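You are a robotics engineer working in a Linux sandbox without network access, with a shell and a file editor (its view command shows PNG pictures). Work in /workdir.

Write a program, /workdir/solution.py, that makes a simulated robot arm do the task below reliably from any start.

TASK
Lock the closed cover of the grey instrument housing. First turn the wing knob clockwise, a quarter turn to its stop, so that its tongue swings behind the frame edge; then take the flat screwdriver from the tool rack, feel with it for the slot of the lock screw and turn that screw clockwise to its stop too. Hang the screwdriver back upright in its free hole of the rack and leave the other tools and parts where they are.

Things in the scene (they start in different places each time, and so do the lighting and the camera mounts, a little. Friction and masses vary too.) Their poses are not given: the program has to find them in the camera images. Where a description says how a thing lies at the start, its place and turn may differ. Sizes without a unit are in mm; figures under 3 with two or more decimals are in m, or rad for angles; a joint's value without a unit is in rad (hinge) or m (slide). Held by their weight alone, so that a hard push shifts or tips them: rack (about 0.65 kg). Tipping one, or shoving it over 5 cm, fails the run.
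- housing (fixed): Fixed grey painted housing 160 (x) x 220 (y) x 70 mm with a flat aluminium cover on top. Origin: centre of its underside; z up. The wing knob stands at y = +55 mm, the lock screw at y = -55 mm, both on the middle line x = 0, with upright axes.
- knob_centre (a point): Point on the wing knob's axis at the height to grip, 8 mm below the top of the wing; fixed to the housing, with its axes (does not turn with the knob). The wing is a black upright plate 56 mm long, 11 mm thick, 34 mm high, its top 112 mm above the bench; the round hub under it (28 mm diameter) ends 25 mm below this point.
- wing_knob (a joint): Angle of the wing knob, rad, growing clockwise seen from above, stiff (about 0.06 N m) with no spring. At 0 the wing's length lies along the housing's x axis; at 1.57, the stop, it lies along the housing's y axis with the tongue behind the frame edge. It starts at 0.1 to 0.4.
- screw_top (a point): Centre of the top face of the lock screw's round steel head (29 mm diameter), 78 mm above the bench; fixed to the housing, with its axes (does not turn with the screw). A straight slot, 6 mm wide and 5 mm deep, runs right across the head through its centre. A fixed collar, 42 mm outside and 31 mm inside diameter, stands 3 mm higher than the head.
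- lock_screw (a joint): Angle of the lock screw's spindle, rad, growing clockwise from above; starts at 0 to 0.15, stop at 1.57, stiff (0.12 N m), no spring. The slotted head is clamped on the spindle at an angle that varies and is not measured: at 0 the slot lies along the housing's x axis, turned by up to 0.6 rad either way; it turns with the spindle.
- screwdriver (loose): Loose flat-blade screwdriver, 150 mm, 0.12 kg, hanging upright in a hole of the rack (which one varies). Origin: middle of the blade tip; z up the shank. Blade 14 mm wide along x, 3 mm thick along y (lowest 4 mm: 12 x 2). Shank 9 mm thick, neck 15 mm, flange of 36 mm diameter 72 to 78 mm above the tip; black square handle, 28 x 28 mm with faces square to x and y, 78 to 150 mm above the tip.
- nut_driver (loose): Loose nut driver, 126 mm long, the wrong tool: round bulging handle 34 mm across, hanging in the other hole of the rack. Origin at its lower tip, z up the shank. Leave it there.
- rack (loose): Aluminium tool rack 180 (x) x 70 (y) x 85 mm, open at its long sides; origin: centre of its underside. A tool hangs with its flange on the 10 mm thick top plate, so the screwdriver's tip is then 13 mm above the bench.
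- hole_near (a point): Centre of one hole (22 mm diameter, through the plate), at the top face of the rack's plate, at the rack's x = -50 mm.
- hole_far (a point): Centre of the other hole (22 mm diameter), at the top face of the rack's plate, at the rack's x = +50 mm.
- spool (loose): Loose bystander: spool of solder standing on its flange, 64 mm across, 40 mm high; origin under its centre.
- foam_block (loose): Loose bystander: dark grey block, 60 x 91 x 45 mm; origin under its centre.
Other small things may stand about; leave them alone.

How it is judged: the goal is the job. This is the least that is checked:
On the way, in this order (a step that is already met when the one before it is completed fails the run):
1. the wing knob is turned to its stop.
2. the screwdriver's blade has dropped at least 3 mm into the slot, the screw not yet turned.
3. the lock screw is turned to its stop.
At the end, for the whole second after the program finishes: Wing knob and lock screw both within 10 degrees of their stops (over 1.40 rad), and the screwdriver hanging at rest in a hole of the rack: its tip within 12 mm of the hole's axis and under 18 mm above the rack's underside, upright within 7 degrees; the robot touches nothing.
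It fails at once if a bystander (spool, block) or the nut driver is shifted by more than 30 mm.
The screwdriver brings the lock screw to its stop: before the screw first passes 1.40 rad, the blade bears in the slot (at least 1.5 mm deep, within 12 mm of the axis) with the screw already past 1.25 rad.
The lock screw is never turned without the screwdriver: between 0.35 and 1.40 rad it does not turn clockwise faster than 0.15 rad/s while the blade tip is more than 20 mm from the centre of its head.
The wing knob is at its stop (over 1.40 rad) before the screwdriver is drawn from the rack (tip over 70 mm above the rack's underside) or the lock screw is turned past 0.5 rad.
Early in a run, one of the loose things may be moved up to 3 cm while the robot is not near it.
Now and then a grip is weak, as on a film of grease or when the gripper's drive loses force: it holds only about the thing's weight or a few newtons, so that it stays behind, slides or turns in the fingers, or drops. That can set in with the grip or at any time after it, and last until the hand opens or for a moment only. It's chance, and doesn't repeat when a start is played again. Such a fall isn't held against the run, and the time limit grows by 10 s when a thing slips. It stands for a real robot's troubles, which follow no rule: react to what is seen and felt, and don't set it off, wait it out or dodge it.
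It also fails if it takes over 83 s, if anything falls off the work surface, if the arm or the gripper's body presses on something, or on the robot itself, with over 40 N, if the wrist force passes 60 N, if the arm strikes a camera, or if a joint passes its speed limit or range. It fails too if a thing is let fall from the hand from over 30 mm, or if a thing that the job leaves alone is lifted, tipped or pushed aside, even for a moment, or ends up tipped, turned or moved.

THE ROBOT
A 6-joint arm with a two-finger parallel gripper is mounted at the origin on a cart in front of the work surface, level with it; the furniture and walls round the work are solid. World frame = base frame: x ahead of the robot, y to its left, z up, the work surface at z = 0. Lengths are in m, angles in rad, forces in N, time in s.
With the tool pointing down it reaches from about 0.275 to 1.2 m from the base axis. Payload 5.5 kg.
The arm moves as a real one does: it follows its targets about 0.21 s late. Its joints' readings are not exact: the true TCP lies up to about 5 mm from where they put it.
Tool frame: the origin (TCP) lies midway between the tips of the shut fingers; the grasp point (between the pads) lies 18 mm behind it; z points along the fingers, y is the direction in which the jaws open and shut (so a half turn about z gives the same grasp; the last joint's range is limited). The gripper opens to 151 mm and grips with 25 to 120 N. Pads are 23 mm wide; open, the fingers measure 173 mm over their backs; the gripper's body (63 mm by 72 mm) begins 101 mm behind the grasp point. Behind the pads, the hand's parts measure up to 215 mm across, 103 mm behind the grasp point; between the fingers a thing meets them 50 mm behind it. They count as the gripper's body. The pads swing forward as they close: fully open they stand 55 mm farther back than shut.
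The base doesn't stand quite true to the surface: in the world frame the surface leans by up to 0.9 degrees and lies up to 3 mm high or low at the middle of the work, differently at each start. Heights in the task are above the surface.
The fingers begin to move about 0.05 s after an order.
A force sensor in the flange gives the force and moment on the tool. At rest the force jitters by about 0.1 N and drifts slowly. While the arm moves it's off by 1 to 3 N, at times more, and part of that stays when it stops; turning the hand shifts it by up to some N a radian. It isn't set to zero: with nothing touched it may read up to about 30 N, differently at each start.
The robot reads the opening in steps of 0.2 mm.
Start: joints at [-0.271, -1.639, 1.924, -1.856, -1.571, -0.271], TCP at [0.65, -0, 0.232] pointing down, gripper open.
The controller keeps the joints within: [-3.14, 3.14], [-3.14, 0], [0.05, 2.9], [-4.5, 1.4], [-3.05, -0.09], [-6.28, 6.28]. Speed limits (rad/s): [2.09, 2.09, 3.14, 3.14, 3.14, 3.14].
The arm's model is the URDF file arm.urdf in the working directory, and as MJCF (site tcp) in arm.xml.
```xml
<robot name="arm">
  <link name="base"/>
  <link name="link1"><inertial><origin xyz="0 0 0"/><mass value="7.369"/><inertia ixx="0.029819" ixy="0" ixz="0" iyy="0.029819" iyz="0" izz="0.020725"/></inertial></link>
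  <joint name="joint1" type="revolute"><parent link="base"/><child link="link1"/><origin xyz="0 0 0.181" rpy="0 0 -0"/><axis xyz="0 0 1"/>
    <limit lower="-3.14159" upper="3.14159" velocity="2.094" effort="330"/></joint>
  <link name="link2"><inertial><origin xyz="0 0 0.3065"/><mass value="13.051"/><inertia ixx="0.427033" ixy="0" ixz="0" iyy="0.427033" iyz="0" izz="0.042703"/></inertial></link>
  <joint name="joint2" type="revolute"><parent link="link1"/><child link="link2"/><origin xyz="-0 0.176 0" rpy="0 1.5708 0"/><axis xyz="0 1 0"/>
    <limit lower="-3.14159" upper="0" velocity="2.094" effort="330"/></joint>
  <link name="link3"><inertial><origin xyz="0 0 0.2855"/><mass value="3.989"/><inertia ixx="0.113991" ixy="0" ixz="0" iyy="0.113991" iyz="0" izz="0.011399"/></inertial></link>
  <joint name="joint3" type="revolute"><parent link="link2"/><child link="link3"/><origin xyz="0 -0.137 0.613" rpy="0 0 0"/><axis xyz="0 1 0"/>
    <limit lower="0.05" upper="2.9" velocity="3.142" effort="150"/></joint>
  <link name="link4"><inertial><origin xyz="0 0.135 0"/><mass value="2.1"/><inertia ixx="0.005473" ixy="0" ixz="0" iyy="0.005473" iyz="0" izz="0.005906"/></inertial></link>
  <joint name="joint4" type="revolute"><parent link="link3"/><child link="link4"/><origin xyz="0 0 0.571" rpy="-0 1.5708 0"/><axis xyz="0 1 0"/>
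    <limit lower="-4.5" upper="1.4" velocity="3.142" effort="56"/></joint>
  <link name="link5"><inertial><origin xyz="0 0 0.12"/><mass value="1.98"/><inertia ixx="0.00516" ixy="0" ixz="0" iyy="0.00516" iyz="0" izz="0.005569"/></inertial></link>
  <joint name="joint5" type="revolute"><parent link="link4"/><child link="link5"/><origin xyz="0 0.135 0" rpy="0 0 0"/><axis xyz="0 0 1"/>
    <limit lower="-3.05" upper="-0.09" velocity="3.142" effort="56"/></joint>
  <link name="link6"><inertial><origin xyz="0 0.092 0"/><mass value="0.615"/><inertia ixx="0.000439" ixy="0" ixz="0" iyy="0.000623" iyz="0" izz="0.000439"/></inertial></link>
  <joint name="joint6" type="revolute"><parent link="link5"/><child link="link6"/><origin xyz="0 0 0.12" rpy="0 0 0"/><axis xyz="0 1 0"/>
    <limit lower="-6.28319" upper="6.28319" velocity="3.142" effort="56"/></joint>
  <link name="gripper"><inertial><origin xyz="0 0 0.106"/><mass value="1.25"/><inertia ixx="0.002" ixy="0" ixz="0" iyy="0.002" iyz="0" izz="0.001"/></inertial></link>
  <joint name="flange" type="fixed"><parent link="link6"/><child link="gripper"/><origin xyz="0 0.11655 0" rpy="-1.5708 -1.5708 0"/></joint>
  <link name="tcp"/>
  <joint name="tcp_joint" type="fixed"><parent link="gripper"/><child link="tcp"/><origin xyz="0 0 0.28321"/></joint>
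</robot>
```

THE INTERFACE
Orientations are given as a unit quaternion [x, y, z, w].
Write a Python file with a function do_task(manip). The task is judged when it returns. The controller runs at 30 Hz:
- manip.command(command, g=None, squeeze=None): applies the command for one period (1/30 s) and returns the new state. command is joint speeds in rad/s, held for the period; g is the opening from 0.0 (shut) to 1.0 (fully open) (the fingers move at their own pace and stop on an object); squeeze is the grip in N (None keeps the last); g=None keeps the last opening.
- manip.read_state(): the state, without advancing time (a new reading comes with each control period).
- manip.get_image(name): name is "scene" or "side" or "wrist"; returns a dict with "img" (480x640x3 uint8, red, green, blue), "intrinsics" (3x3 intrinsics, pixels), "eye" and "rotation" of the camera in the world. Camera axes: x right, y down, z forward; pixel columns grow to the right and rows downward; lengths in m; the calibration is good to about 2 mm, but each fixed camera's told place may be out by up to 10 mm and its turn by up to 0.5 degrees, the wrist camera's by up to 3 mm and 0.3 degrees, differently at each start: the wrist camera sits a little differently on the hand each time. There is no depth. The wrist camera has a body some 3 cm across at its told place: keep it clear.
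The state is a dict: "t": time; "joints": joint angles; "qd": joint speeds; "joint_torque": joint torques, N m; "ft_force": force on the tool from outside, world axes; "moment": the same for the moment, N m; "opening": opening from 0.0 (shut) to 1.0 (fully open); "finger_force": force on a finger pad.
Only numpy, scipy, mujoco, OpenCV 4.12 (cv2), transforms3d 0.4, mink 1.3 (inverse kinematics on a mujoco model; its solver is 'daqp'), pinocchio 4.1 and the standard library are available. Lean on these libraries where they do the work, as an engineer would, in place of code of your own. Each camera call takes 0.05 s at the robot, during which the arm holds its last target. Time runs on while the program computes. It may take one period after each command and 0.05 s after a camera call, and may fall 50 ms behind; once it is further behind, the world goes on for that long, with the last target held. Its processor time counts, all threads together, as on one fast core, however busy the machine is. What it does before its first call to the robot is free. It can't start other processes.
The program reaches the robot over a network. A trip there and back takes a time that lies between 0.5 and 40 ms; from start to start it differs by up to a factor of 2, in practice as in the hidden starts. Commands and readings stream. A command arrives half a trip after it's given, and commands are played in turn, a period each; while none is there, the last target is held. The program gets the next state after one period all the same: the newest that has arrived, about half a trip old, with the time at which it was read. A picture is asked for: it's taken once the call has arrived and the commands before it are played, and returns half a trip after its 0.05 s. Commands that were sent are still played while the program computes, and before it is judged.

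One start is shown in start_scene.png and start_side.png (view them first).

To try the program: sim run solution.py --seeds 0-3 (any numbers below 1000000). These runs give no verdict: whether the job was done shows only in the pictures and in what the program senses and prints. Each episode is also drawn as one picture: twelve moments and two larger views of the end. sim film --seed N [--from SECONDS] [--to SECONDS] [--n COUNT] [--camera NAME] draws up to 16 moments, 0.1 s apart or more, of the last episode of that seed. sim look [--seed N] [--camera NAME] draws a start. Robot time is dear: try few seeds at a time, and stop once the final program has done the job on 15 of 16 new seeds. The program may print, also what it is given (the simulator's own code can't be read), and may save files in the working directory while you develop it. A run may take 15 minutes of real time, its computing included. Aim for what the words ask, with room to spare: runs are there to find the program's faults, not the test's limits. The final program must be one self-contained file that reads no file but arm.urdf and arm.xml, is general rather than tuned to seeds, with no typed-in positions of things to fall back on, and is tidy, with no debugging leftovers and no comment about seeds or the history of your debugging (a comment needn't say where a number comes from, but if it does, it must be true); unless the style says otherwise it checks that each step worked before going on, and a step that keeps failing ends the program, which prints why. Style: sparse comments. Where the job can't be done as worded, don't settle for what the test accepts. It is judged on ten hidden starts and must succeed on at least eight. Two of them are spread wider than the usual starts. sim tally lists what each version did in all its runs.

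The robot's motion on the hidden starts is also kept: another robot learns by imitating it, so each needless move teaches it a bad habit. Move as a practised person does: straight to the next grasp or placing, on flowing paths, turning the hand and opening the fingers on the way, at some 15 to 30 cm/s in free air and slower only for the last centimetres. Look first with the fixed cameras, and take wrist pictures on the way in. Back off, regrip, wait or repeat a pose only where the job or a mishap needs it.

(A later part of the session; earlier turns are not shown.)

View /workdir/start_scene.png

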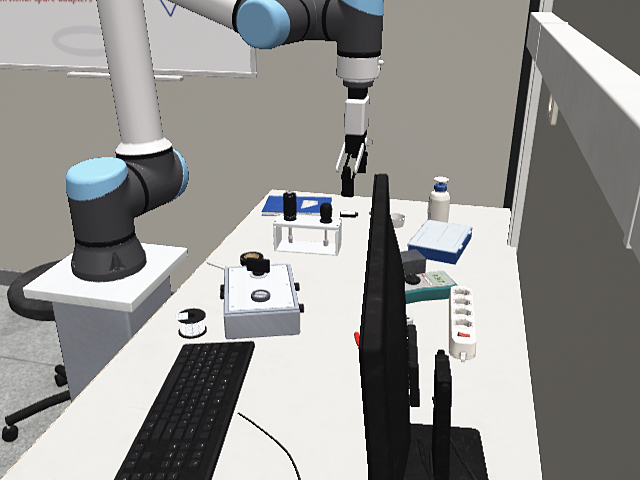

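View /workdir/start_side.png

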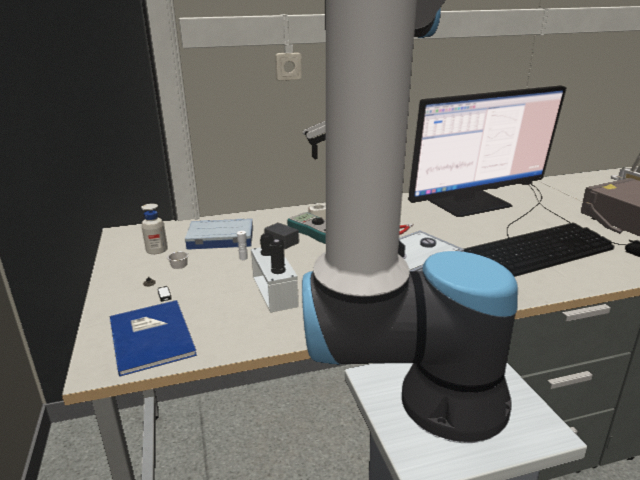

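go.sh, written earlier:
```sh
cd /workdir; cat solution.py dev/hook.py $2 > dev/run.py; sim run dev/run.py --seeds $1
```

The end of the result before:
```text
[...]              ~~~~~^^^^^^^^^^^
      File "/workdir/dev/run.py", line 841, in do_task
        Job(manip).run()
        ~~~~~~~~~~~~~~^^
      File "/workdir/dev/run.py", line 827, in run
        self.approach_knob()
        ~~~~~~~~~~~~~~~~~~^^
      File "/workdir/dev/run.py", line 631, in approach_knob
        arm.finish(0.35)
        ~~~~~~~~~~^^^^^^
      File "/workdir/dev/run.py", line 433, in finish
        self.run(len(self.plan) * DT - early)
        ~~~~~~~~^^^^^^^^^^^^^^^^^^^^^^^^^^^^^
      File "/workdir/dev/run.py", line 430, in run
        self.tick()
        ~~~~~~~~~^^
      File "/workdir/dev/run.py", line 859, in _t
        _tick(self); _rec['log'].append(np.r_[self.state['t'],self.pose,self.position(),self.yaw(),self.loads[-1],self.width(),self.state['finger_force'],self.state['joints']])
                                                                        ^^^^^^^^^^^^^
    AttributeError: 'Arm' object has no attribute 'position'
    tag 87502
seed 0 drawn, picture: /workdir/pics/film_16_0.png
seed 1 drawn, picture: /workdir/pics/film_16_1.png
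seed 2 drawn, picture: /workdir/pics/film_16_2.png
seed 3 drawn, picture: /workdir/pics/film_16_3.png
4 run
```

```bash
cd /workdir; sed -i 's/self.position(),self.yaw()/self.actual()[:4]/' dev/hook.py; sh dev/go.sh 0-1; for t in 88104 90760; do python dev/show.py $t fits; done
```

```text
seed 0: ran (37.33 s, 0.05 s of it while the program computed)
  peaks (forces smoothed over 0.04 s; joint_speed as a share of its limit): {'wrist_N': 22.69, 'joint_speed': 0.53}
  printed:
    coarse [ 0.596  -0.0482 -0.4194] 0.9655 [ 0.601  -0.0754 -0.393 ] 0.8187 [ 0.5236  0.405  -2.9856] 0.9451
    knob True -1.5859 3.7417
    rack [ 0.5331  0.3481 -3.014 ] 0.9167
    lift shift 0.0026 69.9577
    blade [0.4186 0.5116] 1.2326
    depth True 0.0015 12.475
    turned 0.0211
    the screw is short of its stop: setting the blade in again
    depth True 0.0013 14.7417
    turned 1.3983
    the screw is short of its stop: setting the blade in again
    depth True -0.0033 25.4833
    turned -0.0365
    the screw is short of its stop: setting the blade in again
    depth True 0.0015 34.95
    turned -0.0176
    the screw is short of its stop: setting the blade in again
    stopped: the lock screw does not reach its stop
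    tag 88104
seed 1: ran (9.18 s, 0.05 s of it while the program computed)
  peaks (forces smoothed over 0.04 s; joint_speed as a share of its limit): {'wrist_N': 18.82, 'joint_speed': 0.46}
  printed:
    coarse [ 0.5853 -0.0104  0.3484] 0.9271 [ 0.5816 -0.0051  0.3876] 0.982 [0.4479 0.2098 0.0728] 0.9444
    knob True -1.5886 3.7417
    rack [ 0.4518  0.213  -0.0458] 0.9479
    Traceback (most recent call last):
      File "/workdir/dev/run.py", line 870, in do_task
        try: _task(_M(manip))
             ~~~~~^^^^^^^^^^^
      File "/workdir/dev/run.py", line 841, in do_task
        Job(manip).run()
        ~~~~~~~~~~~~~~^^
      File "/workdir/dev/run.py", line 831, in run
        self.draw_driver()
        ~~~~~~~~~~~~~~~~^^
      File "/workdir/dev/run.py", line 713, in draw_driver
        shift = self.measure_held(view)
      File "/workdir/dev/run.py", line 589, in measure_held
        if not self.fit(view, held_parts):
               ~~~~~~~~^^^^^^^^^^^^^^^^^^
      File "/workdir/dev/run.py", line 526, in fit
        return self.est.fit(view, model, self.arm.keep_going)
               ~~~~~~~~~~~~^^^^^^^^^^^^^^^^^^^^^^^^^^^^^^^^^^
      File "/workdir/dev/run.py", line 863, in _f
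        r=_fit(self,view,model,*a,**k)
      File "/workdir/dev/run.py", line 279, in fit
        pause()
        ~~~~~^^
      File "/workdir/dev/run.py", line 426, in keep_going
        self.tick()
        ~~~~~~~~~^^
      File "/workdir/dev/run.py", line 859, in _t
        _tick(self); _rec['log'].append(np.r_[self.state['t'],self.pose,self.actual()[:4],self.loads[-1],self.width(),self.state['finger_force'],self.state['joints']])
        ~~~~~^^^^^^
      File "/workdir/dev/run.py", line 421, in tick
        raise Dropped
    program.Dropped
    tag 90760
seed 0 drawn, picture: /workdir/pics/film_18_0.png
seed 1 drawn, picture: /workdir/pics/film_18_1.png
2 run
3 0.88 housing_parts 0.99 mount [ 0.   -0.13  0.48 -0.03  0.71  0.23] lean [ 7.22 -4.67] housing [ 602.87  -76.4     4.46 -389.89] wing [-252.05] slot [39.06]
4 1.29 housing_parts 0.98 mount [ 0.03 -0.23  0.48 -0.02  0.59  0.18] lean [ 5.87 -4.19] housing [ 603.26  -76.12    4.76 -388.9 ] wing [-262.77] slot [43.62]
5 4.17 housing_parts 0.96 mount [-0.69 -0.69  0.38 -0.18  1.89  0.75] lean [ 3.25 -3.94] housing [ 603.99  -76.35    5.2  -389.39] wing [-1578.41] slot [46.27]
6 6.23 hanging_parts 1.00 mount [-0.75 -0.9   0.78 -0.85  2.82  1.05] lean [ 5.07 -2.7 ] rack [  535.26   346.77     8.31 -3030.54] hanging [  -0.61    0.93 -599.65]
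7 7.18 hanging_parts 1.00 mount [-0.83 -0.96  0.8  -0.69  3.29  1.2 ] lean [ 6.55 -2.4 ] rack [  535.05   347.65     8.43 -3029.83] hanging [  -0.61    0.91 -597.93]
8 8.77 held_parts 0.98 held [-0.33 -0.02 -1.78 13.37]
9 11.22 held_parts 1.00 held [-0.29 -0.04 -2.19 14.57]
9 11.22 housing_parts 0.90 mount [-1.28 -0.77  1.68 -0.51  3.47  1.19] lean [ 6.62 -1.93] housing [ 603.78  -75.76    3.89 -389.69] wing [-1577.4] slot [45.23]
10 12.81 held_parts 0.96 held [-0.24 -0.03 -2.37 14.25]
10 12.81 housing_parts 0.85 mount [-1.38 -0.68  1.74 -0.4   3.76  1.13] lean [ 6.6  -1.43] housing [ 603.72  -75.84    3.78 -389.65] wing [-1576.54] slot [25.13]
11 13.53 held_parts 0.96 held [-0.14 -0.   -2.37 13.72]
11 13.53 housing_parts 0.86 mount [-1.4  -0.46  1.81 -0.32  3.97  1.14] lean [ 6.26 -0.79] housing [ 603.43  -76.27    3.77 -389.67] wing [-1575.95] slot [22.66]
12 22.04 held_parts 0.94 held [-0.11  0.02 -2.63 16.07]
12 22.04 housing_parts 0.95 mount [-1.44 -0.46  1.83  0.23  4.39  1.09] lean [ 5.67 -1.03] housing [ 603.58  -76.51    3.71 -389.45] wing [-1575.4] slot [-1351.98]
13 22.79 held_parts 0.94 held [ 0.01  0.04 -2.54 14.31]
13 22.79 housing_parts 0.95 mount [-1.46 -0.4   1.81  1.57  4.86  0.78] lean [ 4.86 -1.81] housing [ 604.01  -77.      3.88 -388.94] wing [-1575.16] slot [-1351.98]
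14 32.78 held_parts 0.96 held [ 0.19 -0.01 -2.44 12.08]
14 32.78 housing_parts 0.86 mount [-1.5  -0.36  1.79  1.72  4.97  0.75] lean [ 4.76 -1.74] housing [ 603.99  -77.01    3.82 -388.89] wing [-1575.28] slot [82.82]
15 33.50 held_parts 0.98 held [ 0.27 -0.02 -2.37 11.58]
15 33.50 housing_parts 0.87 mount [-1.53 -0.31  1.75  1.88  5.08  0.72] lean [ 4.76 -1.65] housing [ 603.97  -77.02    3.88 -388.87] wing [-1575.33] slot [79.01]
16 35.32 held_parts 0.94 held [ 0.28 -0.02 -2.45 11.93]
16 35.32 housing_parts 0.84 mount [-1.53 -0.29  1.76  1.97  5.11  0.74] lean [ 4.73 -1.49] housing [ 603.96  -77.01    3.86 -388.84] wing [-1575.13] slot [63.9]
3 0.81 housing_parts 0.99 mount [-0.   -0.08  0.24  0.38 -0.23 -0.08] lean [-3.04  3.32] housing [582.28  -5.66   2.27 356.58] wing [-229.43] slot [258.1]
4 1.26 housing_parts 0.99 mount [-0.01 -0.08  0.23  0.63 -0.3  -0.1 ] lean [-4.51  5.32] housing [582.    -5.94   2.19 356.74] wing [-228.84] slot [254.08]
5 4.17 housing_parts 0.94 mount [ 1.51 -0.42  0.19  0.04  0.58 -0.12] lean [-6.18  6.06] housing [582.76  -8.07   2.72 356.88] wing [-1575.15] slot [255.93]
6 5.50 hanging_parts 1.00 mount [ 1.49 -0.53  0.51  0.09  0.84 -0.03] lean [-5.6   6.77] rack [452.69 210.19   3.67 -48.19] hanging [-0.13 -0.97 36.27]
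7 6.22 hanging_parts 1.00 mount [ 1.47 -0.52  0.61  0.23  1.32  0.15] lean [-4.67  7.96] rack [452.37 210.53   4.05 -48.12] hanging [-0.03 -1.04 48.2 ]
```

```bash
cd /workdir; python dev/show.py 90760 log 6.8 8.0 2; python dev/show.py 88104 log 7.5 8.3 2; python dev/show.py 88104 log 11.3 12.6 3
cp data/r_88104.pkl data/cal0.pkl
cat > dev/cal.py <<'E'
import sys;sys.path.insert(0,'/workdir')
import solution as S,pickle,numpy as np
from solution import *
np.set_printoptions(precision=2,suppress=True,linewidth=220)
Estimate.SPREAD['dims']=[.001]*12
def drv(D): return [(DARK,0,drum(.0178+D[0],.072,.078)),(UNSEEN,0,HANDLE),(DARK,0,box(.0282+D[1],.0282+D[1],.1445+D[2])),(LIGHT,1,drum(.00605+D[3],.1507+D[4]))]
def hang(s):
    D=s.dims
    sc=[(DARK,0,ring(.05+x*(.086+D[5]),y*(.024+D[6]),.0855+D[8]*.3,.0031+D[7],10)) for x in(-1,1) for y in(-1,1)]
    if PL: sc.append((LIGHT,0.5,box(.18,.07,.085)+[.05,0,0]))
    p=drv(D);P=np.concatenate([q[2] for q in p])@rot_z(s.hanging[2]).T+[*s.hanging[:2],HANGING_TIP]
    return sc+p,standing(s.rack,s.lean,np.r_[np.concatenate([q[2] for q in sc]),P])
def hous(s):
    S.COVER=box(.1355+s.dims[9],.1957+s.dims[10],.07+s.dims[11])+SCREW/2
    return housing_parts(s)
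e=Estimate()
for rep in range(2):
  for tg in ('0.88104','0.90760','0.87303'):
    PL=tg=='0.88104'
    for k in e.SPREAD:
        if k!='dims': e.reset(k,0)
    d=pickle.load(open(f'data/p1_{tg}.pkl','rb'))
    cl=pickle.load(open('data/cal0.pkl','rb'))['fits'][3][5]
    V=[View(s[1]) for s in d['shots']]
    for v in V: v.speed=0;v.clear=cl.copy()
    V[8].clear[238:]=0
    v=V[1];h,_=v.search(HOUSING_FROM_ABOVE,d['h'],.06,.003);e.reset('housing',[*h[:2],0,h[2]])
    e.reset('wing',v.best_turn(e.housing[:3],*WING_TURN)-h[2]);e.reset('slot',v.best_turn(standing(e.housing,e.lean,SCREW),*SLOT_TURN)-h[2])
    for k in(1,2,3,4): q=e.fit(V[k],hous,lambda:0)
    print(tg,'H',q,e.housing*1e3,e.lean*1e3,e.lens*1e3,e.mount*1e3)
    v=V[6];r,_=v.search(RACK_FROM_ABOVE,d['r'],.1,.003);e.reset('rack',[*r[:2],.003,r[2]]);e.reset('hanging',[0,0,wrap(v.best_turn([*r[:2],0],*HANDLE_TURN)-r[2],np.pi/2)])
    for k in(6,7,8): q=e.fit(V[k],hang,lambda:0);print('   R',round(q,2),e.rack*1e3,e.lean*1e3,np.sqrt(np.diag(e.cov))[e.index['rack']]*1e3)
    print(e.dims*1e3)
print(np.sqrt(np.diag(e.cov))[e.index['dims']]*1e3)
E
OMP_NUM_THREADS=1 python dev/cal.py
```

```text
6.80 cmd 453.1 210.0 106.1 0.000 | at 453.2 210.0 113.5 -0.000 | F 0.8 -3.6 -3.9 M 0.01 -0.00 -0.058 | w 43.9 f 0
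6.87 cmd 453.1 210.0 107.6 0.000 | at 453.0 210.0 110.1 0.000 | F 1.4 -3.3 -2.8 M 0.00 -0.00 -0.048 | w 43.9 f 0
6.93 cmd 453.1 210.0 108.0 0.000 | at 453.0 210.0 108.5 0.000 | F 0.8 -3.7 -2.5 M 0.01 -0.00 -0.057 | w 43.9 f 0
7.00 cmd 453.1 210.0 108.0 0.000 | at 453.0 210.0 108.1 0.000 | F 1.6 -3.8 -1.7 M 0.01 -0.02 -0.044 | w 42.5 f 0
7.07 cmd 453.1 210.0 108.0 0.000 | at 453.1 210.0 108.0 0.000 | F 1.7 -4.0 -1.8 M 0.00 -0.02 -0.059 | w 32.3 f 0
7.13 cmd 453.1 210.0 108.0 0.000 | at 453.6 210.0 108.5 0.000 | F 1.8 -4.2 1.9 M 0.03 -0.35 -0.069 | w 26.2 f 70
7.20 cmd 453.1 210.0 108.0 0.000 | at 453.6 210.0 108.4 0.000 | F 1.5 -4.5 2.3 M -0.03 -0.23 -0.058 | w 26.2 f 70
7.27 cmd 451.9 209.6 17.6 0.000 | at 452.4 209.6 17.1 0.000 | F 1.8 -4.4 2.1 M -0.03 -0.26 -0.060 | w 26.2 f 70
7.33 cmd 451.9 209.6 21.9 0.000 | at 452.2 209.6 17.1 0.000 | F 1.1 -4.1 -2.0 M 0.02 -0.13 -0.065 | w 26.2 f 70
7.40 cmd 452.0 209.7 30.6 0.000 | at 451.7 209.6 17.8 0.000 | F 0.8 -4.7 -3.6 M 0.01 0.03 -0.061 | w 27.8 f 11
7.47 cmd 452.2 209.9 43.6 0.000 | at 451.5 209.6 20.8 0.000 | F 0.5 -4.7 -3.3 M 0.01 0.01 -0.065 | w 27.8 f 8
7.53 cmd 452.4 210.1 60.1 0.000 | at 451.5 209.7 26.7 0.000 | F 0.2 -4.6 -4.8 M -0.06 0.01 -0.058 | w 27.8 f 8
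7.60 cmd 452.7 210.3 78.9 0.000 | at 451.8 209.8 36.0 0.000 | F 0.6 -4.1 -4.8 M -0.05 0.02 -0.057 | w 27.8 f 8
7.67 cmd 452.9 210.6 98.0 0.000 | at 452.2 209.9 48.6 0.000 | F 0.5 -6.2 -3.7 M -0.08 0.01 -0.065 | w 27.8 f 6
7.73 cmd 453.1 210.8 115.8 0.000 | at 452.8 210.2 63.7 0.000 | F 0.2 -5.1 -1.5 M -0.10 -0.00 -0.055 | w 27.8 f 4
7.80 cmd 453.3 211.0 130.6 0.000 | at 453.4 210.4 80.3 0.000 | F -0.4 -4.7 -0.3 M 0.02 -0.01 -0.062 | w 22.4 f 0
7.50 cmd 535.4 346.3 120.2 -0.485 | at 536.0 345.6 152.2 -0.488 | F 6.2 3.5 -6.3 M 0.07 -0.17 -0.027 | w 43.9 f 0
7.57 cmd 535.5 346.2 113.5 -0.486 | at 535.9 345.9 141.5 -0.487 | F 6.4 3.3 -8.0 M 0.05 -0.16 -0.025 | w 43.9 f 0
7.63 cmd 535.5 346.1 110.1 -0.486 | at 535.7 346.0 131.8 -0.487 | F 5.6 3.2 -8.3 M 0.06 -0.14 -0.025 | w 43.9 f 0
7.70 cmd 535.5 346.1 109.4 -0.486 | at 535.6 346.1 123.7 -0.486 | F 6.1 3.4 -8.9 M 0.05 -0.18 -0.026 | w 43.9 f 0
7.77 cmd 535.5 346.1 110.5 -0.486 | at 535.4 346.1 117.9 -0.486 | F 6.2 3.4 -8.3 M 0.04 -0.16 -0.022 | w 43.9 f 0
7.83 cmd 535.5 346.1 112.0 -0.486 | at 535.3 346.0 114.4 -0.486 | F 6.1 3.0 -7.6 M 0.03 -0.16 -0.029 | w 43.9 f 0
7.90 cmd 535.5 346.1 112.4 -0.486 | at 535.3 346.1 112.8 -0.486 | F 6.2 3.3 -7.3 M 0.03 -0.17 -0.021 | w 43.9 f 0
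7.97 cmd 535.5 346.1 112.4 -0.486 | at 535.4 346.1 112.4 -0.486 | F 6.2 2.7 -7.4 M 0.03 -0.17 -0.024 | w 42.5 f 0
8.03 cmd 535.5 346.1 112.4 -0.486 | at 535.5 346.1 112.4 -0.486 | F 6.2 2.6 -7.2 M 0.04 -0.17 -0.024 | w 32.3 f 0
8.10 cmd 535.5 346.1 112.4 -0.486 | at 535.9 346.2 112.9 -0.486 | F 7.3 3.7 -7.0 M 0.07 -0.29 -0.026 | w 26.2 f 70
8.17 cmd 535.5 346.1 112.4 -0.486 | at 535.9 346.2 112.8 -0.486 | F 6.5 2.8 -3.1 M -0.03 -0.25 -0.028 | w 26.2 f 70
8.23 cmd 535.4 346.9 21.9 -0.486 | at 535.9 347.0 21.4 -0.486 | F 6.9 2.9 -3.3 M 0.00 -0.32 -0.031 | w 26.2 f 70
8.30 cmd 535.4 346.9 26.3 -0.486 | at 535.8 347.0 21.5 -0.486 | F 7.1 3.2 -7.4 M 0.11 -0.29 -0.025 | w 26.2 f 70
11.31 cmd 561.6 -178.0 103.9 -0.343 | at 561.7 -177.6 120.8 -0.344 | F 4.8 2.6 -9.0 M -0.02 -0.07 -0.016 | w 26.2 f 70
11.41 cmd 561.6 -177.9 96.8 -0.344 | at 561.5 -178.1 112.4 -0.344 | F 5.6 2.6 -9.3 M 0.04 -0.07 -0.018 | w 26.2 f 70
11.51 cmd 561.8 -178.0 89.8 -0.344 | at 561.6 -178.1 104.6 -0.344 | F 5.1 3.7 -9.2 M 0.06 -0.07 -0.011 | w 26.2 f 70
11.61 cmd 561.9 -178.1 84.2 -0.345 | at 561.7 -178.0 97.2 -0.344 | F 4.2 3.3 -7.8 M 0.06 -0.07 -0.010 | w 26.2 f 70
11.71 cmd 561.8 -178.0 81.8 -0.344 | at 561.7 -178.0 90.6 -0.344 | F 5.5 3.2 -8.1 M 0.05 -0.10 -0.021 | w 26.2 f 70
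11.81 cmd 561.8 -178.0 83.0 -0.344 | at 561.6 -177.9 85.9 -0.344 | F 5.2 3.4 -8.8 M 0.05 -0.08 -0.023 | w 26.2 f 70
11.91 cmd 561.8 -178.0 82.6 -0.344 | at 561.6 -177.9 84.0 -0.344 | F 5.8 3.4 -8.2 M 0.05 -0.09 -0.027 | w 26.2 f 70
12.01 cmd 561.8 -178.0 81.7 -0.344 | at 561.7 -178.0 83.2 -0.344 | F 5.7 2.9 -8.9 M 0.04 -0.10 -0.026 | w 26.2 f 70
12.11 cmd 561.8 -178.0 80.9 -0.344 | at 561.8 -178.0 82.4 -0.344 | F 5.7 3.3 -8.2 M 0.06 -0.08 -0.023 | w 26.2 f 70
12.21 cmd 561.8 -178.0 80.1 -0.344 | at 561.8 -178.0 81.6 -0.344 | F 5.2 3.4 -8.2 M 0.06 -0.08 -0.022 | w 26.2 f 70
12.31 cmd 561.8 -178.0 79.3 -0.344 | at 561.8 -178.0 80.8 -0.344 | F 4.8 3.9 -8.1 M 0.07 -0.07 -0.019 | w 26.2 f 70
12.41 cmd 561.8 -178.0 78.5 -0.344 | at 561.8 -178.0 80.0 -0.344 | F 4.3 4.0 -8.3 M 0.07 -0.06 -0.011 | w 26.2 f 70
12.51 cmd 561.8 -178.0 79.7 -0.344 | at 562.0 -178.1 79.5 -0.344 | F 4.6 5.3 -0.5 M 0.57 0.27 -0.012 | w 26.2 f 71
0.88104 H 0.9854014598540146 [ 604.18  -76.05    4.68 -390.3 ] [ 9.64 -4.52] [2.19 3.99] [-0.68 -0.86  0.27  0.9   2.43  0.9 ]
   R 0.98 [  535.11   348.4      5.35 -3025.65] [ 9.61 -4.65] [0.47 0.47 2.09 4.  ]
   R 0.98 [  535.05   348.38     5.56 -3026.47] [ 9.57 -4.29] [0.39 0.38 1.92 3.57]
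   R 0.98 [  535.24   348.71     7.18 -3028.83] [ 9.53 -3.63] [0.31 0.28 1.82 3.11]
[ 0.05  0.11 -0.31 -0.03 -0.21 -0.16  0.02 -0.01 -0.15 -0.35 -0.48  0.03]
0.90760 H 0.9788732394366197 [582.46  -8.5    1.92 356.51] [-3.23  6.4 ] [ 2.63 10.  ] [ 2.19 -0.11  0.19  1.83  0.89 -0.19]
   R 1.0 [452.01 210.47   3.55 -48.07] [-3.23  6.66] [0.45 0.46 1.89 3.26]
   R 1.0 [451.93 210.55   3.54 -47.97] [-3.07  6.96] [0.37 0.37 1.84 3.17]
   R 1.0 [452.03 210.58   3.65 -48.02] [-2.49  6.8 ] [0.29 0.29 1.83 3.1 ]
[-0.02  0.14 -0.33 -0.04 -0.22 -0.16  0.    0.04 -0.27 -0.38 -0.54  0.13]
0.87303 H 0.9858156028368794 [ 529.66   62.2     1.69 -332.49] [10.75 -8.4 ] [2.78 2.38] [ 0.15 -0.88 -0.09  1.4  -1.89 -0.6 ]
   R 1.0 [ 557.75  324.      4.13 2913.75] [10.66 -8.71] [0.48 0.45 1.93 3.47]
   R 1.0 [ 557.73  324.02    4.25 2913.38] [10.55 -8.83] [0.38 0.36 1.86 3.21]
   R 1.0 [ 557.76  324.07    4.49 2913.24] [10.8  -8.29] [0.29 0.28 1.83 3.12]
[-0.02  0.13 -0.28 -0.04 -0.07 -0.16 -0.01  0.04 -0.38 -0.42 -0.47  0.18]
0.88104 H 0.9854014598540146 [ 604.17  -76.06    4.73 -390.32] [ 9.43 -4.25] [2.09 3.12] [-0.76 -0.85  0.28  0.82  2.67  0.99]
   R 0.98 [  535.16   348.6      6.42 -3026.21] [ 9.51 -4.69] [0.46 0.44 1.97 4.01]
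   R 0.98 [  535.11   348.54     6.43 -3026.5 ] [ 9.49 -4.38] [0.38 0.35 1.86 3.56]
   R 0.98 [  535.23   348.72     7.29 -3029.05] [ 9.16 -3.78] [0.31 0.27 1.8  3.11]
[-0.01  0.13 -0.35 -0.04 -0.15 -0.16 -0.    0.03 -0.47 -0.42 -0.49  0.17]
0.90760 H 0.971830985915493 [582.44  -8.51   1.94 356.45] [-3.51  6.7 ] [2.54 9.63] [ 2.12 -0.13  0.19  1.71  1.11 -0.1 ]
   R 1.0 [451.99 210.44   3.72 -48.11] [-3.52  6.88] [0.45 0.46 1.87 3.26]
   R 1.0 [451.91 210.52   3.7  -47.98] [-3.36  7.21] [0.36 0.37 1.83 3.17]
   R 1.0 [452.   210.55   3.77 -48.02] [-2.78  7.14] [0.28 0.28 1.82 3.1 ]
[-0.03  0.14 -0.34 -0.04 -0.16 -0.16 -0.01  0.05 -0.54 -0.42 -0.51  0.18]
0.87303 H 0.9858156028368794 [ 529.66   62.2     1.69 -332.49] [10.68 -8.39] [2.78 2.23] [ 0.13 -0.89 -0.09  1.36 -1.85 -0.58]
   R 1.0 [ 557.74  324.      4.21 2913.75] [10.59 -8.68] [0.47 0.45 1.92 3.46]
   R 1.0 [ 557.73  324.01    4.32 2913.38] [10.49 -8.78] [0.37 0.36 1.85 3.21]
   R 1.0 [ 557.75  324.07    4.52 2913.24] [10.76 -8.33] [0.28 0.27 1.82 3.12]
[-0.03  0.13 -0.32 -0.04 -0.1  -0.16 -0.01  0.05 -0.59 -0.43 -0.48  0.2 ]
[0.04 0.08 0.28 0.02 0.25 0.06 0.03 0.02 0.6  0.06 0.11 0.13]
```

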